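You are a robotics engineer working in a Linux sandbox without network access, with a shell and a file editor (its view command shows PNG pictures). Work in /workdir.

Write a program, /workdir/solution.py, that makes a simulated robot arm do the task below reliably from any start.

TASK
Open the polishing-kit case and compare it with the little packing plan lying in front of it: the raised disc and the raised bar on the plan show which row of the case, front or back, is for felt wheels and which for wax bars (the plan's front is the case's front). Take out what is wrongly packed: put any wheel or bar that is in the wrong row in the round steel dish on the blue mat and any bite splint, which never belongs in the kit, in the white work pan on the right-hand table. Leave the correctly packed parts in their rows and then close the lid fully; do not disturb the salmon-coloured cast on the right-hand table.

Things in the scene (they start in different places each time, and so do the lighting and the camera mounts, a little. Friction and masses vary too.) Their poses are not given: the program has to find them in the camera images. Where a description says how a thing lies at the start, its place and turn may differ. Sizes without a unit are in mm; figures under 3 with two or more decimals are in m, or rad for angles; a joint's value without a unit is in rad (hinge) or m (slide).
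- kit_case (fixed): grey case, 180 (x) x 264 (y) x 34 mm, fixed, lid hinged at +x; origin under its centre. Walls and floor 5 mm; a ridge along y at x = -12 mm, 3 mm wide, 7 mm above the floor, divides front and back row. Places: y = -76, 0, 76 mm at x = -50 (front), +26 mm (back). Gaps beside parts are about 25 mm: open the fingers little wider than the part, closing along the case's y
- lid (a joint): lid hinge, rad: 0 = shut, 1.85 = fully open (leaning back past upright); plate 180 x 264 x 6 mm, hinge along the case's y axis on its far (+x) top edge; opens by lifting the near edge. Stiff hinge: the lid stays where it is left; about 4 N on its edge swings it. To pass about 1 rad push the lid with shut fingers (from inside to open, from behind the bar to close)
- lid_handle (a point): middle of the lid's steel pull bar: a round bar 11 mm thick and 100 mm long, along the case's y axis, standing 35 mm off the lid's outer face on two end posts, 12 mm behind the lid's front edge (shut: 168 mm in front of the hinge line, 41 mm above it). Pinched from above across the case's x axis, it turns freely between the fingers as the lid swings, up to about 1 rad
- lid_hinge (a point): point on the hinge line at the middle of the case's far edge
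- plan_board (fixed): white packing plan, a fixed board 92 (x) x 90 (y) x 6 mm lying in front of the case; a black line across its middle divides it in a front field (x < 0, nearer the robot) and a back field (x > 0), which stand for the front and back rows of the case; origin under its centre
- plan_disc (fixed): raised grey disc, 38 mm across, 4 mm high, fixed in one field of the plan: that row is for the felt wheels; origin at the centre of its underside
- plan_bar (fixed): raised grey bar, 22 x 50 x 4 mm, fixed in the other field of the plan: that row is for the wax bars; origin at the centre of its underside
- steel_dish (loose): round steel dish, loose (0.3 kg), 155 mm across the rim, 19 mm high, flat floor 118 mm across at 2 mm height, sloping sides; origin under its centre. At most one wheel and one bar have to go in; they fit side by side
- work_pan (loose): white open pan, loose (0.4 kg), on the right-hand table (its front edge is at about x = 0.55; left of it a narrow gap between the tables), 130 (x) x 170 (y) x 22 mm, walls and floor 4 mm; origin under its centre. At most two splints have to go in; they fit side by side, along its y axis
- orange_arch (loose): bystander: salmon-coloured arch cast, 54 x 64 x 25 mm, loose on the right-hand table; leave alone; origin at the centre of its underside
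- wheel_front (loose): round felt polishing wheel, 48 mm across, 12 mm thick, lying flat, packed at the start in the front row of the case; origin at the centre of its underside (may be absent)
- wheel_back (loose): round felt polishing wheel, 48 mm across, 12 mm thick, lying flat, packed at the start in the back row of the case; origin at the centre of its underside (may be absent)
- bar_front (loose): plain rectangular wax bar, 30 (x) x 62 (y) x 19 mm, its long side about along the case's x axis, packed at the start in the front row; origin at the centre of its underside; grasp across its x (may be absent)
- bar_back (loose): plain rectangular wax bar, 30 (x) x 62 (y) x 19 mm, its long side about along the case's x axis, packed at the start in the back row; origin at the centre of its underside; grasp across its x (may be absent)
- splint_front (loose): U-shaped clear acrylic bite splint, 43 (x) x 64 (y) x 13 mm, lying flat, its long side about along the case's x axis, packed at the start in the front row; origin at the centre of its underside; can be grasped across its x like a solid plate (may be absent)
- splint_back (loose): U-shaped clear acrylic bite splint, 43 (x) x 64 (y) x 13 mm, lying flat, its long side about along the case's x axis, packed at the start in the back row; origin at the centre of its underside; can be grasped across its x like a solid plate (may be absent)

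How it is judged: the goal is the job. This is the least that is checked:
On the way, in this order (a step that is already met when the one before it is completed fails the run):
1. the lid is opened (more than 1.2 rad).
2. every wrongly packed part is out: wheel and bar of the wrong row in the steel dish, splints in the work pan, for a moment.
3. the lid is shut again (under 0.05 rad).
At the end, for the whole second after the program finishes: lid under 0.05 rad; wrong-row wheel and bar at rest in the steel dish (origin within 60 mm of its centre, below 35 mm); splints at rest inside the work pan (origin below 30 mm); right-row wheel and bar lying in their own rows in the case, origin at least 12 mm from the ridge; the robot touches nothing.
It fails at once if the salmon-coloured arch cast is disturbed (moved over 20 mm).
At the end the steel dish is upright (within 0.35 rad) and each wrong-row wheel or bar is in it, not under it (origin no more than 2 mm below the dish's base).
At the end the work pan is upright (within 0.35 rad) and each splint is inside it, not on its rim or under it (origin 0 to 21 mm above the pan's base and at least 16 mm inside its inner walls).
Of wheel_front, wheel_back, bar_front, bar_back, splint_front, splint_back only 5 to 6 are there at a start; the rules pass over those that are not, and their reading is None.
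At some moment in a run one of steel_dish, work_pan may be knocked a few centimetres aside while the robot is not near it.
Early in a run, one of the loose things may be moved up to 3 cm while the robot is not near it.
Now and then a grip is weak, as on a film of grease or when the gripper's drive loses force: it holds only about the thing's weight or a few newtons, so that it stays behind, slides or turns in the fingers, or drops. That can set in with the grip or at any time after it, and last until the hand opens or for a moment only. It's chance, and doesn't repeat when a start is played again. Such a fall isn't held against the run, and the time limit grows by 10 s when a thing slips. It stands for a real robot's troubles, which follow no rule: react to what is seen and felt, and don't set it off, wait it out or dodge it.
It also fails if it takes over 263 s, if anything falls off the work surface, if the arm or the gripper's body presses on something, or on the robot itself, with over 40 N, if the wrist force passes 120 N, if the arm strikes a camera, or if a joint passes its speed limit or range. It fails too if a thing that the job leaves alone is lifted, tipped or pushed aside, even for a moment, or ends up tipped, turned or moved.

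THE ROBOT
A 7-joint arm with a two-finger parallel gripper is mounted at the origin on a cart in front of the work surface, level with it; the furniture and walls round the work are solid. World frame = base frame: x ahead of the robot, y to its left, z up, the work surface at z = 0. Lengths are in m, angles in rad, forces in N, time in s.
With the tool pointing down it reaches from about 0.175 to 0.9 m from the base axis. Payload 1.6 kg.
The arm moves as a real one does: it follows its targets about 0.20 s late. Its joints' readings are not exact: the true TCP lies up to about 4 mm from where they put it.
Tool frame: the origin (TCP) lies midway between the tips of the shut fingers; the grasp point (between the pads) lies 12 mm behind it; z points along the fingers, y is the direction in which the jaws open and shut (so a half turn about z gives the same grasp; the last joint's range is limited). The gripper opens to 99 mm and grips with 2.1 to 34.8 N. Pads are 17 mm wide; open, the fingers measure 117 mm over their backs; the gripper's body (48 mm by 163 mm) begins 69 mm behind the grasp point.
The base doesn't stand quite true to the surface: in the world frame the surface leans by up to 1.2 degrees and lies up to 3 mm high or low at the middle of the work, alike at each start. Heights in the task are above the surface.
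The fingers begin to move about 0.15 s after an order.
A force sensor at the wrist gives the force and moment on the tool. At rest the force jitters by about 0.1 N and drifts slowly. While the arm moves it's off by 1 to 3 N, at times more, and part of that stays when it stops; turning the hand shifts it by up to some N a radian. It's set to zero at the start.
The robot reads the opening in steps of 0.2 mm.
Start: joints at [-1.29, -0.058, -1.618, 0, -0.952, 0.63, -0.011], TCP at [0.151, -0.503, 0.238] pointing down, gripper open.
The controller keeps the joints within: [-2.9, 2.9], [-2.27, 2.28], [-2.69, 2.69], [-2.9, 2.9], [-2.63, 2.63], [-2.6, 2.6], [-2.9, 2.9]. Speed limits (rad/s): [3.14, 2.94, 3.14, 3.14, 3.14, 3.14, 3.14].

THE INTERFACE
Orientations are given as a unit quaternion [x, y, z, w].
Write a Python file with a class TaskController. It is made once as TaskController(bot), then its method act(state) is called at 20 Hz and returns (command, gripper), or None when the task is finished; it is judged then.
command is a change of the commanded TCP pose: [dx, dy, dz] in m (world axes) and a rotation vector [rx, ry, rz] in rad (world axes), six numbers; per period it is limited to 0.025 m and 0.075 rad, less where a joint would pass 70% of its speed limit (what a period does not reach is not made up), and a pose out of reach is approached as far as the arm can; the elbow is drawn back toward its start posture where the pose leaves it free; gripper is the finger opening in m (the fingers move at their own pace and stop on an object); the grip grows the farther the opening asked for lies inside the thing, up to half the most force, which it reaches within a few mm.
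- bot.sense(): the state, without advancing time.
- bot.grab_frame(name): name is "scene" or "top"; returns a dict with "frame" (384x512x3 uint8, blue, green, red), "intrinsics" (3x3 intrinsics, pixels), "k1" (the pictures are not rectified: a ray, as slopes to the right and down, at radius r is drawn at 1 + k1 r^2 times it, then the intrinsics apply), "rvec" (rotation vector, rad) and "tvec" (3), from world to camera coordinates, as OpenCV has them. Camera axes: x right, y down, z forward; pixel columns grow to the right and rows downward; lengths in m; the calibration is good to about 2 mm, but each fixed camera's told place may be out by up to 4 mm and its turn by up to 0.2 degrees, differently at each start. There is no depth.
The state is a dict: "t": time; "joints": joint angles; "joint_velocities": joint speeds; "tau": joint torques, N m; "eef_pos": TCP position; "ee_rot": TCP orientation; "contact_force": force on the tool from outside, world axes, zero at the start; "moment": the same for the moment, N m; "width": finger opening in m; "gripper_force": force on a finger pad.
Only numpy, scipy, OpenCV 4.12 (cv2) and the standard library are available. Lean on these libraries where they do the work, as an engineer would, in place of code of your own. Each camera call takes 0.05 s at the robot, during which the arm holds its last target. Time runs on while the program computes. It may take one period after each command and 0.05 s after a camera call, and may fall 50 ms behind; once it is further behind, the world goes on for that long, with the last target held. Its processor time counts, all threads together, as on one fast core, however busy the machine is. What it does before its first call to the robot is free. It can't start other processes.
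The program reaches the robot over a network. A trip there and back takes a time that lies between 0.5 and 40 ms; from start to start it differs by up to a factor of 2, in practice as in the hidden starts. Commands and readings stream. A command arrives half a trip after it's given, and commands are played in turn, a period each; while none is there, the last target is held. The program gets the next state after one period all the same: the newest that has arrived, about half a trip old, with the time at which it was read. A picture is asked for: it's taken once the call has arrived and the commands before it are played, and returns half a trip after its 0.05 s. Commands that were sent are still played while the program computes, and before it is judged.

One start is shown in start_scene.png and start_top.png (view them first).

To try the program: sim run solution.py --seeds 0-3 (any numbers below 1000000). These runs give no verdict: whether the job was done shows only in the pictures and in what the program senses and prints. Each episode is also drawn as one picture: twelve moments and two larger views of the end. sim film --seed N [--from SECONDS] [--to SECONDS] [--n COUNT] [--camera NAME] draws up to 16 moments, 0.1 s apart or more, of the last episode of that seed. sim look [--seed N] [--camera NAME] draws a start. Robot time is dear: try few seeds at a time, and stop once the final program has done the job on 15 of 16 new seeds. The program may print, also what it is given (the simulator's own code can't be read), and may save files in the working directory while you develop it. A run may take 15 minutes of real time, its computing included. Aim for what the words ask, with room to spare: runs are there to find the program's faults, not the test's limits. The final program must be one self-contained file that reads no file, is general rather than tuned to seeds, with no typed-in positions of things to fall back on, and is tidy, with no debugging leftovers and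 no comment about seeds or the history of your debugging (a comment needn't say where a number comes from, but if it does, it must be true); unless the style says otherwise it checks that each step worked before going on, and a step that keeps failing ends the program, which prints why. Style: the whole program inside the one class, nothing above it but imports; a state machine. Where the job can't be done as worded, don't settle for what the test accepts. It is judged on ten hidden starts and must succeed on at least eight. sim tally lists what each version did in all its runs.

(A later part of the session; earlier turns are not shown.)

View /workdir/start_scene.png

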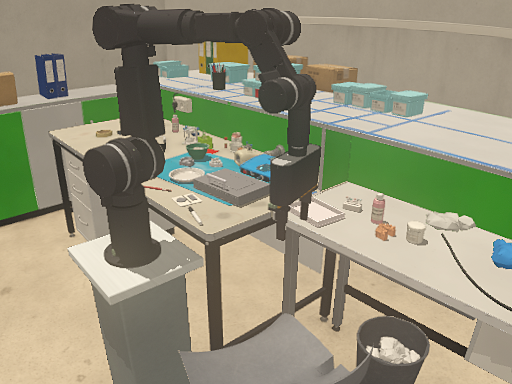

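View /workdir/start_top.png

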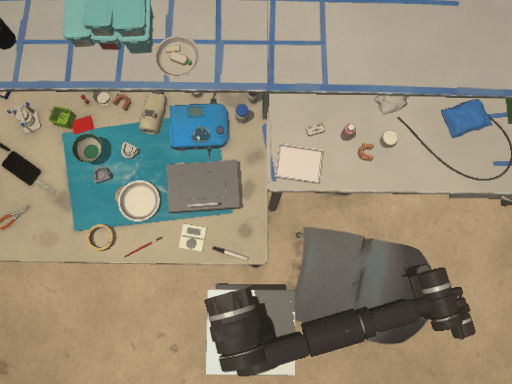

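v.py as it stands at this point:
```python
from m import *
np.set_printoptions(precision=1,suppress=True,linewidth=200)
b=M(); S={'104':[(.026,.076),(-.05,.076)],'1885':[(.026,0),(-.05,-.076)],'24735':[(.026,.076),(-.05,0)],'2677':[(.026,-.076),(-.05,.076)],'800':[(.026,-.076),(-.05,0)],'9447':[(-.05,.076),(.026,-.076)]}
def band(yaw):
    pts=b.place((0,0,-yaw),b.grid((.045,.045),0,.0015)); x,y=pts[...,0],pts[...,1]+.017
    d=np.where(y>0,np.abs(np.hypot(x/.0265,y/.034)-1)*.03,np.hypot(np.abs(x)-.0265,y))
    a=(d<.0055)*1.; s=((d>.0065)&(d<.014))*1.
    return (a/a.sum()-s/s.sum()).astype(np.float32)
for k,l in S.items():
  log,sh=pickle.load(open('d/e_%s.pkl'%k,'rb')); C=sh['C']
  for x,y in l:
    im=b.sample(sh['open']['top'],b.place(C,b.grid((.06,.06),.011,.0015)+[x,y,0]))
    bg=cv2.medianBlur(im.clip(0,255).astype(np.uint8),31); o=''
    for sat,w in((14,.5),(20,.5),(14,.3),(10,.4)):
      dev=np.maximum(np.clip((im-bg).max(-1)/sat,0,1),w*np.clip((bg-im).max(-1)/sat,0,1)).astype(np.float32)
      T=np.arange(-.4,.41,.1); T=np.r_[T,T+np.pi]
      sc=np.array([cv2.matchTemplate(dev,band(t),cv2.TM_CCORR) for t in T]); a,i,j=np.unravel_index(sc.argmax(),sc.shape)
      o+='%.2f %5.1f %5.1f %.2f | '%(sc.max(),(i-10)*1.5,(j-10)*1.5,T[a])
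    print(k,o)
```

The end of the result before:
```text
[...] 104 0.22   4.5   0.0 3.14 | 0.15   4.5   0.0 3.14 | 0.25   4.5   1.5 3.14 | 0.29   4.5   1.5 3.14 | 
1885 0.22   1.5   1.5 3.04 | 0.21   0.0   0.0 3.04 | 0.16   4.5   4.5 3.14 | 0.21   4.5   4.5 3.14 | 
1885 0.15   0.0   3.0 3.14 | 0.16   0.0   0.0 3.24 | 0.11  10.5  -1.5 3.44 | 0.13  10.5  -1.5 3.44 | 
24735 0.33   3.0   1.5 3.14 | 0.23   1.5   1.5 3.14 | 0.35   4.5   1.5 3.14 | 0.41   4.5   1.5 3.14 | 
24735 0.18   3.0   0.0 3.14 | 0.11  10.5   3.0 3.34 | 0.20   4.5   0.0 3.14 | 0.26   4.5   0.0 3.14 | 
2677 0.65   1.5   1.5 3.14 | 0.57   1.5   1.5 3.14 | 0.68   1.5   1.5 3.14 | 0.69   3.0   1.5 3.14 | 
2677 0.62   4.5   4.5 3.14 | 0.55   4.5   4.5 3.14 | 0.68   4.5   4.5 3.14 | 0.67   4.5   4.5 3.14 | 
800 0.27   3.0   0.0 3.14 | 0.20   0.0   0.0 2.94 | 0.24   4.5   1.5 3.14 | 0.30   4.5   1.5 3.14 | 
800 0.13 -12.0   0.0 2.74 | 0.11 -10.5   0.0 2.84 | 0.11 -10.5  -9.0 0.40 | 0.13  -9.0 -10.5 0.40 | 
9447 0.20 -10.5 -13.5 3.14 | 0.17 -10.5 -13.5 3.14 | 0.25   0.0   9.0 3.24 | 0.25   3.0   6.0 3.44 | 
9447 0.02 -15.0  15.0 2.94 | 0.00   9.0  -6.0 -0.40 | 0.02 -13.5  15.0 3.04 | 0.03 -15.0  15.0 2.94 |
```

```bash
cd /workdir; python3 - <<'E'
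s=open('v.py').read()
s=s.replace("for sat,w in((14,.5),(20,.5),(14,.3),(10,.4)):","for sat,w,k in((14,.7,3),(14,.7,5),(14,.65,5),(12,.75,3)):").replace("dev=np.maximum(np.clip((im-bg).max(-1)/sat,0,1),w*np.clip((bg-im).max(-1)/sat,0,1)).astype(np.float32)","dev=np.clip(np.abs(im-bg).max(-1)/sat,0,1).astype(np.float32); dev[cv2.erode(im.mean(-1),np.ones((k,k)))<w*bg.mean(-1)]=.25")
open('v.py','w').write(s)
E
python3 v.py
```

```text
3 0.39   0.0   1.5 3.14 | 0.40   0.0   1.5 3.14 | 0.38   0.0   1.5 3.14 | 0.42   0.0   3.0 3.14 | 
3 0.35  -3.0  -4.5 3.34 | 0.35  -3.0  -4.5 3.34 | 0.36  -3.0  -4.5 3.34 | 0.34  -3.0  -4.5 3.34 | 
3 0.55  -1.5   0.0 3.24 | 0.57  -1.5   0.0 3.14 | 0.56  -1.5   0.0 3.14 | 0.50  -1.5   0.0 3.14 | 
3 0.48  -3.0   0.0 3.14 | 0.51  -3.0   0.0 3.14 | 0.50  -3.0   0.0 3.14 | 0.41  -3.0   0.0 3.14 | 
3 0.38  -1.5   0.0 3.04 | 0.39  -1.5   0.0 3.04 | 0.38  -1.5   0.0 3.04 | 0.40  -1.5   0.0 3.04 | 
3 0.43  -4.5  -3.0 3.14 | 0.44  -4.5  -3.0 3.14 | 0.44  -4.5  -3.0 3.14 | 0.45  -4.5  -3.0 3.14 | 
3 0.57   3.0   3.0 3.14 | 0.57   3.0   3.0 3.14 | 0.57   3.0   3.0 3.14 | 0.58   3.0   1.5 3.14 | 
3 0.50   4.5   6.0 3.14 | 0.52   4.5   6.0 3.14 | 0.50   4.5   6.0 3.14 | 0.50   4.5   6.0 3.14 | 
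3 0.47  -1.5   0.0 3.14 | 0.47  -1.5   0.0 3.14 | 0.47  -1.5   0.0 3.14 | 0.50  -1.5   0.0 3.14 | 
3 0.41  -7.5   0.0 2.94 | 0.42  -6.0   1.5 2.94 | 0.40  -6.0   1.5 2.94 | 0.44  -6.0   0.0 3.04 | 
3 0.25 -10.5  15.0 0.40 | 0.25  -1.5   9.0 3.24 | 0.23  -9.0  15.0 0.40 | 0.30   4.5   4.5 3.54 | 
3 0.04 -15.0  15.0 2.94 | 0.05 -15.0  15.0 2.94 | 0.05 -15.0   4.5 3.14 | 0.06 -15.0  15.0 2.94 |
```

```bash
cd /workdir; cat > solution.py <<'E'
from collections import Counter
from itertools import product
from types import SimpleNamespace

import cv2
import numpy as np
from scipy.optimize import least_squares
from scipy.spatial.transform import Rotation


class TaskController:
    """Opens the polishing kit, takes out what is wrongly packed and shuts it again.

    locate -> register -> survey -> open_lid                    -> survey
                                 -> pick -> carry -> put_down   -> survey
                                 -> close_lid                   -> survey
                                 -> press_lid -> end

    Each state is a generator that yields one command a period and returns the next state.
    A state whose check fails raises RuntimeError, which leads through `recover` to another try.

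    A pose is (x, y, yaw) as the top camera sees it; `offset`, found by touching the case, takes
    camera positions to the arm's. The hand points down; at heading 0 its jaws close along y.
    """

    RATE = 20
    MAX_FAILURES = 5

    # Outlines as rounded boxes: half length (x), half width (y), corner radius.
    SHAPE = {
        "case": (0.090, 0.132, 0), "plan": (0.046, 0.045, 0),
        "plan_disc": (0.019, 0.019, 0.019), "plan_bar": (0.011, 0.025, 0),
        "dish": (0.0775, 0.0775, 0.0775), "pan": (0.063, 0.083, 0),
        "wheel": (0.024, 0.024, 0.024), "bar": (0.031, 0.015, 0.002), "splint": (0.032, 0.0215, 0.005),
    }
    # The height at which each outline is seen, and the match score from which it counts as found.
    SEEN_AT = {"case": 0.040, "plan": 0.006, "plan_disc": 0.009, "plan_bar": 0.009, "dish": 0.019,
               "pan": 0.015, "wheel": 0.014, "bar": 0.017, "splint": 0.011}
    FOUND = {"case": 0.55, "plan": 0.3, "dish": 0.45, "pan": 0.45, "wheel": 0.57, "bar": 0.6, "splint": 0.36}
    PIXEL = 0.0015

    ROW_X = {"front": -0.050, "back": 0.026}
    PLACE_Y = (-0.076, 0.0, 0.076)
    RIDGE_X = -0.012
    CASE_FLOOR = 0.005
    LID_TOP = 0.040
    HINGE = np.array([0.090, 0.0, 0.034])
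    HANDLE = np.array([-0.168, 0.0, 0.041])
    LID_OPEN = 1.77
    LID_CLEAR = 1.65
    LID_AJAR = 0.15

    TRAY_OF = {"wheel": "dish", "bar": "dish", "splint": "pan"}
    TRAY_ROOM = {"dish": (0.062, 0.062, 0.062), "pan": (0.061, 0.081, 0)}
    TRAY_FLOOR = {"dish": 0.002, "pan": 0.004}

    FINGER = (0.0085, 0.0045, 0)
    SHUT_TIPS = (0.0083, 0.0070)
    BODY = (0.024, 0.082, 0.01)
    RELEASE_GAP = 0.004
    CARRY_Z = 0.062
    FLY_Z = 0.26
    PARK = np.array([0.25, -0.16, FLY_Z])

    def __init__(self, bot):
        self.bot = bot
        self.machine = self.run()
        self.failures = Counter()
        self.now = None
        self.offset = None
        self.lid = 0.0
        self.trays = {}
        self.parts = None
        self.part = None

    def act(self, state):
        self.now = state
        return next(self.machine, None)

    def run(self):
        self.take_over()
        self.opening = self.now["width"]
        state = "locate"
        while state:
            try:
                state = yield from getattr(self, state)()
            except RuntimeError as trouble:
                self.say(f"{state}: {trouble}")
                step = (state, self.part and self.part.name)
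                self.failures[step] += 1
                if self.failures[step] >= self.MAX_FAILURES:
                    self.say(f"giving up, as {state} keeps failing: {trouble}")
                    return
                state = "recover"

    def say(self, text):
        print(f"[{self.now['t']:5.1f} s] {text}")

    # ---------------------------------------------------------------- states

    def locate(self):
        """Find the case, the dish and the pan, and read the plan."""
        yield from self.wait(0.1)
        view = self.look()
        turns = np.arange(-0.5, 0.51, 0.05)
        self.case = self.fit_case(view, self.find(view, "case", (0.52, 0.24, 0), (0.16, 0.22), turns))
        self.trays["dish"] = self.find(view, "dish", (0.52, 0.38, 0), (0.22, 0.32))
        self.trays["pan"] = self.find(view, "pan", (0.66, -0.28, 0), (0.12, 0.26), turns)
        self.row_of = self.read_plan(view)
        self.say(f"plan: wheels {self.row_of['wheel']}, bars {self.row_of['bar']}")
        return "register"

    def register(self):
        """Touch the lid and two walls to learn where the arm finds what the camera sees."""
        half_x, half_y, _ = self.SHAPE["case"]
        self.opening = 0.0
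        self.lid_spot = self.place(self.case, [-0.065, -0.105, 0])
        yield from self.fly(self.lid_spot + [0, 0, self.LID_TOP + 0.018], self.case[2] + np.pi / 2)
        self.shut_z = (yield from self.touch([0, 0, -1], 0.03, back=0.015))[2]
        shift = np.zeros(3)
        for axis, spot in enumerate(([-half_x - self.SHUT_TIPS[1], -0.105, 0], [-0.065, -half_y - self.SHUT_TIPS[0], 0])):
            inward = self.place((0, 0, self.case[2]), np.eye(3)[axis])
            expected = self.place(self.case, spot)
            start = expected - 0.018 * inward
            yield from self.move(self.at_height(start, self.shut_z + 0.015), settle=0)
            yield from self.move(self.at_height(start, self.shut_z - 0.010))
            contact = yield from self.touch(inward, 0.036, back=0.008)
            shift += inward * ((contact - expected) @ inward)
            yield from self.move(self.at_height(self.target, self.shut_z + 0.015), settle=0)
        shift[2] = self.shut_z - self.LID_TOP
        if np.abs(shift).max() > 0.015:
            raise RuntimeError("the case is not felt where it is seen")
        self.offset = shift
        yield from self.move(self.at_height(self.target, 0.11), settle=0)
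        return "open_lid"

    def open_lid(self):
        self.count_try("opening the lid")
        yield from self.swing_lid(self.LID_OPEN)
        return "survey"

    def survey(self):
        """Get out of the camera's way, see what the last step did and choose the next."""
        yield from self.fly(self.PARK, 0.0)
        view = self.look()
        self.lid = self.lid_angle(view)
        if self.parts is not None and not self.unsorted():
            return "close_lid" if self.lid > self.LID_AJAR else "press_lid"
        if self.lid < self.LID_CLEAR:
            return "open_lid"
        for tray in self.trays:
            self.track_tray(view, tray)
        if self.parts is None:
            self.parts = self.take_inventory(view)
            self.packed_view = view
        while self.unsorted():
            self.part = self.part or self.unsorted()[0]
            self.track_part(view, self.part)
            if not self.in_tray(self.part):
                return "pick"
            self.say(f"{self.part.name} is in the {self.part.tray}")
            self.part.done = True
            self.part.in_tray_at = self.relative(self.trays[self.part.tray], self.part.pose)
            self.part = None
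        return "close_lid"

    def pick(self):
        """Feel for the floor with a finger on each side of the part, grip and lift."""
        part = self.part
        self.count_try(f"moving {part.name}")
        heading, self.opening, part.held_shape = self.plan_grasp(part)
        side_step = (0, 0.006, -0.006)[part.misses % 3]
        spot = self.place((*part.pose[:2], heading), [0, side_step, 0]) + self.offset
        in_place = not part.handled
        yield from self.fly(spot + [0, 0, 0.036 if in_place else self.CARRY_Z], heading)
        contact = yield from self.touch([0, 0, -1], 0.075, back=0.002)
        if in_place and contact[2] - self.offset[2] > self.CASE_FLOOR + 0.007:
            part.misses += 1
            self.opening = self.now["width"]
            yield from self.move(self.at_height(self.target, self.CARRY_Z), settle=0)
            raise RuntimeError(f"a finger came down on something beside {part.name}")
        part.handled = True
        part.in_tray_at = None
        yield from self.grip()
        if self.now["width"] < 0.008:
            part.misses += 1
            raise RuntimeError(f"the fingers shut without meeting {part.name}")
        self.held_width = self.now["width"]
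        yield from self.move(self.at_height(self.target, self.CARRY_Z), speed=0.12, settle=0.15, holding=True)
        return "carry"

    def carry(self):
        """Take the part low over the tables and past the lid, with a fresh look at its tray."""
        part = self.part
        side = 1 if self.relative(self.case, self.trays[part.tray])[1] > 0 else -1
        x, y, _ = self.relative(self.case, self.target - self.offset)
        square = self.nearest_heading(self.case[2])
        route = []
        if side * y < 0.23:
            if abs(self.heading - square) > 0.2:
                yield from self.move(self.over_case(min(x, 0), y), settle=0, holding=True)
                yield from self.move(self.target, square, settle=0, holding=True)
            if part.tray == "pan":
                yield from self.move(self.over_case(0.04, min(y, -0.16)), square, speed=0.25, settle=0.15, holding=True)
                route = [self.over_case(0.07, -0.235)]
            else:
                route = [self.over_case(min(x, 0.03), max(y, 0.16))]
        self.track_tray(self.look(), part.tray)
        part.pose = self.plan_set_down(part, side)
        spot = self.at_height(part.pose + self.offset, self.CARRY_Z)
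        yield from self.move([*route, spot], speed=0.25, settle=0, holding=True)
        yield from self.move(self.at_height(spot, 0.045), self.nearest_heading(part.pose[2]), holding=True)
        return "put_down"

    def put_down(self):
        """Lower the part until it rests on something and let go."""
        part = self.part
        contact = yield from self.touch([0, 0, -1], 0.055, back=0.0005, holding=True)
        if contact[2] - self.offset[2] > self.TRAY_FLOOR[part.tray] + 0.019:
            self.say(f"{part.name} came to rest above the floor of the {part.tray}")
        part.in_tray_at = self.relative(self.trays[part.tray], part.pose)
        self.opening = self.now["width"] + 2 * self.RELEASE_GAP
        yield from self.wait(0.5)
        yield from self.move(self.at_height(self.target, self.CARRY_Z), speed=0.12, settle=0)
        return "survey"

    def close_lid(self):
        self.count_try("shutting the lid")
        yield from self.swing_lid(0.01)
        return "survey"

    def press_lid(self):
        """Press the lid home and check that it lies as low as it did at the start."""
        self.opening = 0.0
        yield from self.fly(self.at_height(self.lid_spot, self.shut_z + 0.04), self.case[2] + np.pi / 2)
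        contact = yield from self.touch([0, 0, -1], 0.05, back=0.005, force=11.0)
        yield from self.move(self.at_height(self.target, 0.15))
        gap = contact[2] - self.shut_z
        if abs(gap) > 0.003:
            raise RuntimeError(f"the lid is felt {1000 * gap:.1f} mm off its shut height")
        self.say("done: the wrongly packed parts are out and the lid is shut")
        return None

    def recover(self):
        """Let go of anything between the fingers, rise, and start again from a fresh look."""
        if self.opening == 0 and self.now["width"] > 0.005:
            self.opening = self.now["width"] + 0.012
        yield from self.wait(0.5)
        if np.linalg.norm(self.now["eef_pos"] - self.target) > 0.004:
            self.take_over()
        if self.offset is not None:
            return "survey"
        yield from self.fly(self.PARK, 0.0)
        return "locate"

    def count_try(self, job):
        """End the program if a job keeps coming back although none of its steps reports a failure."""
        self.failures[job] += 1
        if self.failures[job] > self.MAX_FAILURES:
            raise RuntimeError(f"{job} has not worked in {self.MAX_FAILURES} tries")

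    def unsorted(self):
        return [p for p in self.parts if p.wrong and not p.done]

    # ---------------------------------------------------------------- motion

    def take_over(self):
        """Take the measured pose as the commanded one."""
        self.target = np.array(self.now["eef_pos"])
        self.rotation = Rotation.from_quat(self.now["ee_rot"])
        x, y, _ = self.rotation.apply([-1, 0, 0])
        self.heading = np.arctan2(y, x)

    def command(self, target, heading):
        rotation = Rotation.from_euler("yz", [np.pi, heading])
        change = np.r_[target - self.target, (rotation * self.rotation.inv()).as_rotvec()]
        self.target, self.heading, self.rotation = np.array(target), heading, rotation
        return change, self.opening

    def wait(self, seconds):
        for _ in range(round(seconds * self.RATE)):
            yield self.command(self.target, self.heading)

    def move(self, points, heading=None, speed=0.35, settle=0.4, holding=False):
        """Go smoothly through one or more points; stop on a collision or when a held part is lost."""
        path = np.vstack([self.target, points])
        along = np.r_[0, np.cumsum(np.linalg.norm(np.diff(path, axis=0), axis=1))]
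        first = self.heading
        turn = 0.0 if heading is None else heading - first
        seconds = max(1.5 * along[-1] / speed, 2 * np.sqrt(along[-1]), 1.25 * abs(turn))
        periods = int(seconds * self.RATE) + 1
        free = np.array(self.now["contact_force"])
        for i in range(1, periods + round(settle * self.RATE) + 1):
            u = min(i / periods, 1)
            u = u * u * (3 - 2 * u)
            yield self.command([np.interp(u * along[-1], along, c) for c in path.T], first + u * turn)
            if np.linalg.norm(self.now["contact_force"] - free) > 28:
                yield self.command(self.now["eef_pos"], self.heading)
                raise RuntimeError("the hand ran into something")
            if holding:
                self.check_hold()
        if settle >= 0.4 and np.linalg.norm(self.now["eef_pos"] - self.target) > 0.006:
            raise RuntimeError("the arm did not arrive")

    def fly(self, point, heading):
        """Go to a point from above, crossing over higher than the open lid."""
        top = self.FLY_Z if self.lid > self.LID_AJAR else 0.13
        if self.target[2] < top - 0.005:
            yield from self.move(self.at_height(self.target, top), settle=0)
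        yield from self.move(self.at_height(point, max(top, point[2])), heading, speed=0.45, settle=0)
        yield from self.move(point)

    def touch(self, direction, reach, back, force=3.5, holding=False):
        """Creep along a direction until something resists, back off, and return the place of contact."""
        direction = np.asarray(direction, float)
        step = 0.016 / self.RATE
        free = np.array(self.now["contact_force"])
        pressed = 0
        for _ in range(round(reach / step)):
            yield self.command(self.target + direction * (0 if pressed else step), self.heading)
            if holding:
                self.check_hold()
            pressed = pressed + 1 if (free - self.now["contact_force"]) @ direction > force else 0
            if pressed == 2:
                contact = np.array(self.now["eef_pos"])
                depth = (self.target - contact) @ direction
                yield from self.move(self.target - direction * (depth + back), settle=0.25)
                return contact
        raise RuntimeError("nothing was felt where a surface should be")

    def grip(self):
        self.opening = 0.0
        yield from self.wait(0.4)
        for _ in range(15):
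            before = self.now["width"]
            yield from self.wait(0.1)
            if abs(before - self.now["width"]) < 0.0003:
                return

    def check_hold(self):
        if self.now["width"] < min(0.5 * self.held_width, 0.012):
            raise RuntimeError(f"{self.part.name} slipped out of the fingers")

    def swing_lid(self, goal):
        """Pinch the pull bar and lead it round the hinge, yielding to forces off its arc.

        The bar rolls toward the fingertips as the lid turns, so it is taken deep between the pads.
        """
        hinge = self.place(self.case, self.HINGE) + self.offset - [0, 0, 0.017]
        arm = lambda angle: self.place((0, 0, self.case[2]), self.on_lid(self.HANDLE, angle) - self.HINGE)
        self.opening = 0.030
        yield from self.fly(hinge + arm(self.lid), self.case[2] + np.pi / 2)
        free = np.array(self.now["contact_force"])
        yield from self.grip()
        give = np.zeros(3)
        angles = np.linspace(self.lid, goal, int(abs(goal - self.lid) / 0.018) + 2)
        for angle in np.r_[angles, [goal] * 8]:
            if self.now["width"] < 0.006:
                raise RuntimeError("the pull bar is not between the fingers")
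            force = self.now["contact_force"] - free
            if np.linalg.norm(force) > 30:
                raise RuntimeError("the lid resists")
            tangent = arm(angle + np.pi / 2) / np.linalg.norm(self.HANDLE)
            give += 3e-5 * (force - tangent * (force @ tangent))
            self.lid = angle
            yield self.command(hinge + arm(angle) + give, self.heading)
        self.opening = 0.027
        yield from self.wait(0.6)
        yield from self.move(self.target + [0, 0, 0.04], speed=0.12, settle=0)

    # ---------------------------------------------------------------- planning

    def plan_grasp(self, part):
        """The heading and opening that leave the fingers most room, and the part's outline in the hand."""
        hx, hy, radius = self.SHAPE[part.kind]
        if part.kind == "wheel":
            ways = [(self.case[2] + turn, (hx, hy, radius)) for turn in np.arange(-6, 6) * np.pi / 12]
        else:
            ways = [(part.pose[2], (hx, hy, radius)), (part.pose[2] + np.pi / 2, (hy, hx, radius))]
        obstacles = self.obstacles(part)
        trust = 0.65 if part.kind == "splint" else 1.0
        options = []
        for (heading, shape), gap in product(ways, np.arange(0.004, 0.0131, 0.001)):
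            heading = self.nearest_heading(heading)
            pose = np.array([[*part.pose[:2], heading]])
            room = min(self.finger_room(pose, shape[1] + gap, obstacles)[0], trust * gap)
            cost = 0.003 * abs(heading - self.case[2]) + 0.2 * shape[1] + self.lid_in_way(pose)[0]
            options.append((room - cost, heading, 2 * (shape[1] + gap), shape))
        return max(options)[1:]

    def plan_set_down(self, part, side):
        """A pose in the tray with room round the part and the fingers, as far to its far side as that allows."""
        tray = self.trays[part.tray]
        frame = (*tray[:2], self.case[2] if part.tray == "dish" else tray[2])
        spots = self.grid((0.016, 0.044), 0, 0.004).reshape(-1, 3)
        local = np.vstack([spots, spots + [0, 0, np.pi / 2]])
        poses = self.place(frame, local) + [0, 0, frame[2]]
        obstacles = [self.rim(frame, self.TRAY_ROOM[part.tray])]
        obstacles += [self.footprint(p) for p in self.parts if p.done and p.tray == part.tray]
        obstacles = np.vstack(obstacles)
        room = np.minimum(self.finger_room(poses, part.held_shape[1] + self.RELEASE_GAP, obstacles),
                          self.box_distance(self.seen_from(poses, obstacles), part.held_shape).min(1))
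        merit = np.minimum(room, 0.011) + 0.02 * (side * local[:, 1] - np.abs(local[:, 0])) - 0.001 * local[:, 2]
        return poses[np.argmax(merit - self.lid_in_way(poses))]

    def obstacles(self, part):
        """Points on everything near a part that a finger could come down on."""
        points = [self.rim(self.case, self.SHAPE["case"]), self.rim(self.case, (0.085, 0.127, 0)),
                  self.place(self.case, self.grid((0, 0.127), 0, 0.004)[0] + [self.RIDGE_X, 0, 0]),
                  self.rim(self.trays["dish"], self.SHAPE["dish"]), self.rim(self.trays["dish"], (0.068,) * 3),
                  self.rim(self.trays["pan"], self.SHAPE["pan"])]
        points = np.vstack(points + [self.footprint(p) for p in self.parts if p is not part])
        return points[np.argsort(np.linalg.norm(points[:, :2] - part.pose[:2], axis=1))[:600]]

    def finger_room(self, poses, half_opening, obstacles):
        local = np.abs(self.seen_from(poses, obstacles)) - [0, half_opening + self.FINGER[1]]
        return self.box_distance(local, self.FINGER).min(1)

    def lid_in_way(self, poses):
        """How far the gripper's body would reach into the space kept for the open lid."""
        lid = self.place(self.case, self.grid((0.04, 0.132), 0, 0.02).reshape(-1, 3) + [0.135, 0, 0])
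        return 5 * np.maximum(0.005 - self.box_distance(self.seen_from(poses, lid), self.BODY).min(1), 0)

    def nearest_heading(self, heading):
        """Of the two headings that give the same grasp, the one that suits the last joint."""
        middle = self.case[2] + 0.3
        return middle + (heading - middle + np.pi / 2) % np.pi - np.pi / 2

    def in_tray(self, part):
        inset = -self.box_distance(self.relative(self.trays[part.tray], part.pose), self.TRAY_ROOM[part.tray])
        return inset > (0.023 if part.tray == "pan" else 0.014)

    # ---------------------------------------------------------------- seeing

    def look(self):
        view = dict(self.bot.grab_frame("top"))
        view["frame"] = view["frame"].astype(np.float32)
        return view

    def read_plan(self, view):
        ahead = self.place(self.case, [-0.19, 0, 0])
        board = self.find(view, "plan", (*ahead[:2], 0), (0.08, 0.16), np.arange(-0.5, 0.51, 0.05))
        score = {}
        for mark, (row, x) in product(("plan_disc", "plan_bar"), (("front", -0.023), ("back", 0.023))):
            field = (*self.place(board, [x, 0, 0])[:2], board[2])
            score[mark, row] = self.match(view, mark, field, (0.007, 0.018))[0]
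        lead = score["plan_disc", "front"] + score["plan_bar", "back"] - score["plan_disc", "back"] - score["plan_bar", "front"]
        if abs(lead) < 0.25:
            raise RuntimeError("the plan cannot be read")
        return {"wheel": "front", "bar": "back"} if lead > 0 else {"wheel": "back", "bar": "front"}

    def take_inventory(self, view):
        """Find what is in each row; the solid parts first, as their edges could pass for a splint."""
        parts = []
        tilts = np.arange(-0.3, 0.31, 0.05)
        turns = {"bar": tilts, "wheel": (0,), "splint": np.r_[tilts[::2], tilts[::2] + np.pi]}
        for kind, (row, x) in product(turns, self.ROW_X.items()):
            centre, reach = (x, 0.012) if row == "front" else (x + 0.012, 0.024)
            frame = (*self.place(self.case, [centre, 0, 0])[:2], self.case[2])
            score, pose = self.match(view, kind, frame, (reach, 0.105), turns[kind], lambda pts: self.clear_of(parts, pts))
            if score < self.FOUND[kind]:
                continue
            if kind == "splint":
                pose = self.fit_splint(view, pose)
                places = self.place(self.case, [[x, y, 0] for y in self.PLACE_Y]) + [0, 0, self.case[2]]
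                nearest = min(places, key=lambda p: np.linalg.norm(p[:2] - pose[:2]))
                if np.linalg.norm(nearest[:2] - pose[:2]) < 0.013:
                    pose = (np.array([*pose[:2], self.nearest_heading(pose[2])]) + nearest) / 2
            parts.append(SimpleNamespace(name=f"{kind}_{row}", kind=kind, tray=self.TRAY_OF[kind], pose=pose, packed_at=pose,
                                         wrong=self.row_of.get(kind) != row, handled=False, done=False, in_tray_at=None, misses=0))
        if len(parts) < 5:
            raise RuntimeError(f"only {len(parts)} parts are seen in the case")
        self.say("in the case: " + ", ".join(p.name + (" (wrong)" if p.wrong else "") for p in parts))
        return parts

    def track_tray(self, view, tray):
        """Follow a tray that may have been knocked, and with it the parts it holds."""
        turns = np.arange(-0.3, 0.31, 0.05) if tray == "pan" else (0,)
        score, pose = self.match(view, tray, self.trays[tray], (0.07, 0.07), turns)
        if score < self.FOUND[tray]:
            self.say(f"the {tray} is hidden; keeping its last pose")
            return
        if np.linalg.norm(pose[:2] - self.trays[tray][:2]) > 0.008:
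            self.say(f"the {tray} has moved")
        self.trays[tray] = pose
        for part in self.parts or ():
            if part.tray == tray and part.in_tray_at is not None:
                part.pose = self.place(pose, part.in_tray_at) + [0, 0, pose[2]]

    def track_part(self, view, part):
        """Look for a part where it should be, and failing that wherever the picture has changed."""
        if not part.handled and self.changed(view, self.footprint(part)[None]).mean() < 0.25:
            return
        part.handled = True
        others = [p for p in self.parts if p is not part and (p.done or p.kind == part.kind)]
        as_packed = SimpleNamespace(kind=part.kind, pose=part.packed_at)

        def counts(points):
            new = cv2.dilate(self.changed(view, points).astype(np.uint8), np.ones((5, 5))) > 0
            return (new | ~self.clear_of([as_packed], points)) & self.clear_of(others, points)

        turns = np.arange(0, {"wheel": 0.1, "bar": np.pi, "splint": 2 * np.pi}[part.kind], np.pi / 24)
        score = 0
        if part.in_tray_at is not None:
            score, pose = self.match(view, part.kind, part.pose, (0.02, 0.02), turns, counts)
        if score < self.FOUND[part.kind]:
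            score, pose = self.match(view, part.kind, (0.5, 0.1, 0), (0.25, 0.55), turns, counts)
        if score < 0.7 * self.FOUND[part.kind]:
            raise RuntimeError(f"{part.name} is nowhere to be seen")
        part.pose = self.fit_splint(view, pose) if part.kind == "splint" else pose
        part.in_tray_at = None

    def changed(self, view, points):
        """Which points look different from when the case was first seen open."""
        return np.abs(self.sample(view, points) - self.sample(self.packed_view, points)).max(-1) > 7

    def lid_angle(self, view):
        """The angle, near the last known one, at which the lid's edges and pull bar best fit the picture."""
        field = self.edge_field(view["frame"], 4.0)
        lines = [([-0.18, -0.125, 0.003], [-0.18, 0.125, 0.003]),
                 (self.HANDLE - [0, 0.05, 0], self.HANDLE + [0, 0.05, 0]),
                 ([-0.18, -0.132, 0.003], [-0.04, -0.132, 0.003]), ([-0.18, 0.132, 0.003], [-0.04, 0.132, 0.003])]
        points = np.array([np.linspace(*line, 30) for line in lines])
        field = cv2.GaussianBlur(field, (0, 0), 1.0)

        def fit(angle):
            uv = self.pixels(view, self.place(self.case, self.on_lid(points, angle)))
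            du, dv = (uv[:, -1] - uv[:, 0]).T
            normal = 2 * np.arctan2(dv, du)
            seen = cv2.remap(field, uv[..., 0], uv[..., 1], cv2.INTER_LINEAR).mean(1)
            return (seen[:, 0] * np.cos(normal) + seen[:, 1] * np.sin(normal)) @ [1, 1, 0.5, 0.5]

        return max(np.arange(max(self.lid - 0.4, 0), min(self.lid + 0.2, 1.86), 0.01), key=fit)

    def find(self, view, kind, frame, reach, turns=(0,)):
        score, pose = self.match(view, kind, frame, reach, turns)
        if score < self.FOUND[kind]:
            raise RuntimeError(f"the {kind} is not seen")
        return pose

    def match(self, view, kind, frame, reach, turns=(0,), counts=None):
        """Score (at most 1) and pose of the best fit of an outline to the edge directions round `frame`."""
        shape = self.SHAPE[kind]
        margin = np.hypot(*shape[:2]) + 0.006
        patch = self.grid((margin, margin), 0, self.PIXEL)
        templates = []
        for turn in turns:
            local = self.place((0, 0, -turn), patch)
            if kind == "splint":
                distance = self.arch_distance(local)
                weight = np.exp(-(distance / 0.006) ** 4) * (local[..., 1] > -0.017)
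            else:
                distance = self.box_distance(local, shape)
                weight = np.exp(-(distance / 0.0025) ** 2)
            templates.append(self.edge_field(distance, 1e-6) * (weight / weight.sum())[..., None])
        points = self.place(frame, self.grid(np.add(reach, margin), self.SEEN_AT[kind], self.PIXEL))
        field = self.edge_field(self.sample(view, points), 1.0 if kind == "splint" else 3.0)
        if counts:
            field *= counts(points)[..., None]
        return self.best_fit(field, templates, points, np.add(frame[2], turns))

    def fit_splint(self, view, pose):
        """Refine a clear splint's pose from the whole band that differs from its ground, tips included."""
        points = self.place(pose, self.grid((0.056, 0.056), self.SEEN_AT["splint"], self.PIXEL))
        image = self.sample(view, points)
        ground = cv2.medianBlur(image.clip(0, 255).astype(np.uint8), 31)
        differs = np.clip(np.abs(image - ground).max(-1) / 14, 0, 1)
        turns = np.arange(-0.3, 0.31, 0.05)
        templates = []
        for turn in turns:
            local = self.place((0, 0, -turn), self.grid((0.046, 0.046), 0, self.PIXEL))
            to_tip = np.hypot(np.abs(local[..., 0]) - 0.0265, local[..., 1] + 0.017)
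            distance = np.where(local[..., 1] > -0.017, np.abs(self.arch_distance(local)), to_tip)
            band, around = distance < 0.0055, (distance > 0.0065) & (distance < 0.014)
            templates.append(band / band.sum() - around / around.sum())
        return self.best_fit(differs, templates, points, pose[2] + turns)[1]

    def fit_case(self, view, pose):
        """Refine the case's pose from the first edge met on the way out from the middle of its shut lid."""
        half = self.SHAPE["case"]
        across = np.arange(-0.010, 0.0101, 0.0005)
        for _ in range(2):
            rows, shifts = [], []
            for axis, sign, share in product((0, 1), (-1, 1), np.linspace(-0.8, 0.8, 9)):
                points = np.full((7, len(across), 3), self.LID_TOP)
                points[..., axis] = sign * (half[axis] + across)
                points[..., 1 - axis] = (share + np.linspace(-0.1, 0.1, 7)[:, None]) * half[1 - axis]
                profile = self.sample(view, self.place(pose, points)).mean(0)
                slope = np.linalg.norm(np.gradient(profile, axis=0), axis=1)
                inner = slope[1:-1]
                peaks = np.flatnonzero((inner >= slope[:-2]) & (inner > slope[2:]) & (inner > 0.35 * slope.max()))
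                if len(peaks):
                    lever = share * half[1 - axis]
                    rows.append([1, 0, -lever] if axis == 0 else [0, 1, lever])
                    shifts.append(sign * across[peaks[0] + 1])
            dx, dy, turn = least_squares(lambda d: np.dot(rows, d) - shifts, np.zeros(3), loss="soft_l1", f_scale=0.001).x
            pose = self.place(pose, [dx, dy, pose[2] + turn])
        return pose

    @staticmethod
    def best_fit(image, templates, points, yaws):
        scores = np.array([cv2.matchTemplate(image.astype(np.float32), t.astype(np.float32), cv2.TM_CCORR) for t in templates])
        k, i, j = np.unravel_index(scores.argmax(), scores.shape)
        middle = len(templates[0]) // 2
        return scores[k, i, j], np.array([*points[i + middle, j + middle, :2], yaws[k]])

    @staticmethod
    def edge_field(image, faint):
        """Edge direction as (cos, sin) of twice its angle, fading out for slopes below `faint`."""
        image = image.astype(np.float32)
        down, right = (np.atleast_3d(cv2.Scharr(image, -1, *order, scale=1 / 32)) for order in ((0, 1), (1, 0)))
        field = np.dstack([(down ** 2 - right ** 2).sum(-1), -2 * (down * right).sum(-1)])
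        return field / (np.linalg.norm(field, axis=-1, keepdims=True) + faint ** 2)

    def sample(self, view, points):
        """The picture's colours at a 2-D array of world points."""
        uv = self.pixels(view, points)
        return cv2.remap(view["frame"], uv[..., 0], uv[..., 1], cv2.INTER_CUBIC, borderMode=cv2.BORDER_REPLICATE)

    @staticmethod
    def pixels(view, points):
        seen = points @ Rotation.from_rotvec(view["rvec"]).as_matrix().T + view["tvec"]
        ray = seen[..., :2] / seen[..., 2:]
        ray = ray * (1 + view["k1"] * (ray ** 2).sum(-1, keepdims=True))
        lens = np.asarray(view["intrinsics"])
        return (ray * np.diag(lens)[:2] + lens[:2, 2]).astype(np.float32)

    # ---------------------------------------------------------------- geometry

    @staticmethod
    def place(pose, local):
        """Points given in the frame of a pose, in the world."""
        c, s = np.cos(pose[2]), np.sin(pose[2])
        return np.asarray(local, float) @ np.array([[c, s, 0], [-s, c, 0], [0, 0, 1]]) + [pose[0], pose[1], 0]

    def relative(self, frame, pose):
        """A pose, or the x and y of points, in the frame of another pose."""
        return self.place((0, 0, -frame[2]), np.subtract(pose, frame))

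    @staticmethod
    def seen_from(poses, points):
        """The x and y of every point in the frame of every pose."""
        dx, dy = (points[None, :, i] - poses[:, None, i] for i in (0, 1))
        c, s = np.cos(poses[:, 2:]), np.sin(poses[:, 2:])
        return np.dstack([c * dx + s * dy, c * dy - s * dx])

    @staticmethod
    def at_height(point, z):
        return np.array([point[0], point[1], z])

    def over_case(self, x, y):
        return self.at_height(self.place(self.case, [x, y, 0]) + self.offset, self.CARRY_Z)

    def on_lid(self, points, angle):
        """Points of the lid, given from the hinge with the lid shut, in the case's frame."""
        return np.asarray(points) @ Rotation.from_euler("y", angle).as_matrix().T + self.HINGE

    @staticmethod
    def grid(half, z, step):
        xs, ys = (np.arange(-round(h / step), round(h / step) + 1) * step for h in half)
        return np.stack(np.meshgrid(xs, ys, [z], indexing="ij"), -1)[:, :, 0]

    @staticmethod
    def box_distance(points, shape):
        """Signed distance from a rounded box, negative inside."""
        hx, hy, radius = shape
        beyond = np.abs(points[..., :2]) - [hx - radius, hy - radius]
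        return np.linalg.norm(np.maximum(beyond, 0), axis=-1) + np.minimum(beyond.max(-1), 0) - radius

    @staticmethod
    def arch_distance(points):
        """Rough signed distance from the half ellipse that runs along the middle of a splint."""
        return 0.03 * (np.hypot(points[..., 0] / 0.0265, (points[..., 1] + 0.017) / 0.034) - 1)

    def rim(self, pose, shape):
        points = self.grid(shape[:2], 0, 0.001).reshape(-1, 3)
        return self.place(pose, points[np.abs(self.box_distance(points, shape)) < 0.0005][::3])

    def footprint(self, part):
        shape = self.SHAPE[part.kind]
        points = self.grid(shape[:2], 0, 0.004).reshape(-1, 3)
        return self.place(part.pose, points[self.box_distance(points, shape) < 0.0015]) + [0, 0, self.SEEN_AT[part.kind]]

    def clear_of(self, parts, points):
        """Which points lie outside the outlines of all these parts, blur included."""
        clear = np.ones(points.shape[:-1], bool)
        for part in parts:
            clear &= self.box_distance(self.relative(part.pose, points), self.SHAPE[part.kind]) > 0.007
        return clear
E
cat > off.py <<'E'
import pickle,glob,time,numpy as np
from solution import TaskController as T
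np.set_printoptions(precision=3,suppress=True,linewidth=200)
def F(v): v=dict(v); v['frame']=v['frame'].astype(np.float32); return v
class T2(T):
    def match(s,v,k,*a,**kw):
        r=T.match(s,v,k,*a,**kw); print(' %s %.2f'%(k,r[0]),end=''); return r
for f in sorted(glob.glob('d/e_*')):
    log,sh=pickle.load(open(f,'rb')); c=T2(None); c.now=log[0][1]; c.take_over(); c.opening=0
    c.look=lambda:F(sh['start']['top']); t=time.time(); list(c.locate()); print(f,c.case-sh['C'],time.time()-t,'lid0',c.lid_angle(c.look()))
    v=F(sh['open']['top']); c.lid=1.77; print('lid',c.lid_angle(v)); t=time.time()
    c.parts=c.take_inventory(v); print(time.time()-t)
    for p in c.parts:
        if p.wrong:
            t=time.time(); h,o,p.held_shape=c.plan_grasp(p); rel=c.relative(c.case,p.pose)
            p.pose=c.plan_set_down(p,1 if p.tray=='dish' else -1); p.done=True
            print(p.name,rel,'h %.2f open %.3f'%(h-c.case[2],o),c.relative(c.trays[p.tray],p.pose),c.in_tray(p),round(time.time()-t,2))
E
python3 off.py
```

```text
 case 0.83 dish 0.91 pan 0.79 plan 0.58 plan_disc 0.69 plan_disc 0.48 plan_bar 0.20 plan_bar 0.84[  0.0 s] plan: wheels front, bars back
d/e_104.pkl [ 0. -0. -0.] 0.6408419609069824 lid0 0.0
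lid 1.7400000000000004
 bar 0.89 bar 0.91 wheel 0.80 wheel 0.36 splint 0.65 splint 0.52[  0.0 s] in the case: bar_front (wrong), bar_back, wheel_front, splint_front (wrong), splint_back (wrong)
0.13377952575683594
bar_front [-0.049 -0.002 -0.   ] h -0.00 open 0.054 [ 0.002  0.02  -0.124] True 0.02
splint_front [-0.052  0.073  0.1  ] h 0.10 open 0.069 [ 0.    -0.032  0.   ] True 0.02
splint_back [ 0.025  0.076 -0.025] h -0.02 open 0.067 [0.    0.036 0.   ] True 0.03
 case 0.81 dish 0.89 pan 0.70 plan 0.50 plan_disc 0.38 plan_disc 0.64 plan_bar 0.68 plan_bar 0.25[  0.0 s] plan: wheels back, bars front
d/e_1885.pkl [ 0. -0. -0.] 0.6099286079406738 lid0 0.0
lid 1.7400000000000004
 bar 0.50 bar 0.91 wheel 0.72 wheel 0.74 splint 0.48 splint 0.52[  0.0 s] in the case: bar_back (wrong), wheel_front (wrong), wheel_back, splint_front (wrong), splint_back (wrong)
0.1245732307434082
bar_back [0.024 0.076 0.05 ] h 0.05 open 0.056 [-0.001  0.02   0.027] True 0.02
wheel_front [-0.05   0.076  0.   ] h -0.00 open 0.066 [ 0.001 -0.028  1.597] True 0.04
splint_front [-0.051 -0.076 -0.   ] h -0.00 open 0.067 [-0.    -0.032  0.   ] True 0.02
splint_back [ 0.025  0.    -0.   ] h -0.00 open 0.069 [-0.     0.036  0.   ] True 0.03
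 case 0.80 dish 0.90 pan 0.78 plan 0.54 plan_disc 0.39 plan_disc 0.68 plan_bar 0.79 plan_bar 0.19[  0.0 s] plan: wheels back, bars front
d/e_24735.pkl [ 0.    -0.     0.007] 0.6264052391052246 lid0 0.0
lid 1.7400000000000004
 bar 0.88 bar 0.88 wheel 0.75 wheel 0.76 splint 0.51 splint 0.65[  0.0 s] in the case: bar_front, bar_back (wrong), wheel_front (wrong), wheel_back, splint_front (wrong), splint_back (wrong)
0.14101791381835938
bar_back [ 0.026 -0.073  0.05 ] h 0.05 open 0.056 [ 0.001  0.02  -0.034] True 0.02
wheel_front [-0.05  -0.078  0.   ] h -0.00 open 0.064 [-0.001 -0.028  1.536] True 0.04
splint_front [-0.052 -0.001  0.05 ] h 0.05 open 0.069 [-0.    -0.032  0.   ] True 0.02
splint_back [ 0.025  0.076 -0.05 ] h -0.05 open 0.067 [-0.     0.036  0.   ] True 0.03
 case 0.77 dish 0.91 pan 0.85 plan 0.84 plan_disc 0.74 plan_disc 0.40 plan_bar 0.32 plan_bar 0.91[  0.0 s] plan: wheels front, bars back
d/e_2677.pkl [-0.  0.  0.] 0.6159923076629639 lid0 0.0
lid 1.7300000000000004
 bar 0.90 bar 0.91 wheel 0.86 wheel 0.87 splint 0.56 splint 0.67[  0.0 s] in the case: bar_front (wrong), bar_back, wheel_front, wheel_back (wrong), splint_front (wrong), splint_back (wrong)
0.138092041015625
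bar_front [-0.052 -0.002 -0.   ] h -0.00 open 0.056 [-0.003  0.02   0.138] True 0.02
wheel_back [0.025 0.001 0.   ] h -0.00 open 0.072 [ 0.004 -0.028  1.708] True 0.04
splint_front [-0.048  0.079 -0.   ] h -0.00 open 0.065 [ 0.    -0.032  0.   ] True 0.02
splint_back [ 0.027 -0.075 -0.   ] h -0.00 open 0.069 [-0.     0.036  0.   ] True 0.03
 case 0.85 dish 0.87 pan 0.81 plan 0.58 plan_disc 0.71 plan_disc 0.48 plan_bar 0.24 plan_bar 0.75[  0.0 s] plan: wheels front, bars back
d/e_800.pkl [ 0.001 -0.     0.005] 0.607978343963623 lid0 0.0
lid 1.7400000000000004
 bar 0.92 bar 0.89 wheel 0.73 wheel 0.79 splint 0.51 splint 0.59[  0.0 s] in the case: bar_front (wrong), bar_back, wheel_front, wheel_back (wrong), splint_front (wrong), splint_back (wrong)
0.1371915340423584
bar_front [-0.051  0.075  0.05 ] h 0.05 open 0.056 [ 0.001  0.02  -0.065] True 0.02
wheel_back [0.025 0.    0.   ] h 0.00 open 0.072 [-0.002 -0.028  1.505] True 0.04
splint_front [-0.053  0.    -0.05 ] h -0.05 open 0.069 [ 0.    -0.032  0.   ] True 0.03
splint_back [ 0.025 -0.076 -0.   ] h -0.00 open 0.067 [0.    0.036 0.   ] True 0.03
 case 0.79 dish 0.92 pan 0.72 plan 0.75 plan_disc 0.62 plan_disc 0.36 plan_bar 0.26 plan_bar 0.82[  0.0 s] plan: wheels front, bars back
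d/e_9447.pkl [-0.     0.    -0.002] 0.6299445629119873 lid0 0.0
lid 1.7400000000000004
 bar 0.88 bar 0.90 wheel 0.80 wheel 0.83 splint 0.71 splint 0.44[  0.0 s] in the case: bar_front (wrong), bar_back, wheel_front, wheel_back (wrong), splint_front (wrong), splint_back (wrong)
0.14278602600097656
bar_front [-0.049 -0.075 -0.   ] h -0.00 open 0.056 [ 0.002  0.02  -0.121] True 0.02
wheel_back [0.024 0.076 0.   ] h -0.00 open 0.068 [-0.003 -0.028  1.449] True 0.04
splint_front [-0.051  0.072 -0.15 ] h -0.15 open 0.065 [ 0.    -0.032  0.   ] True 0.02
splint_back [ 0.073  0.099 -0.6  ] h -0.60 open 0.069 [0.    0.036 0.   ] True 0.03
```

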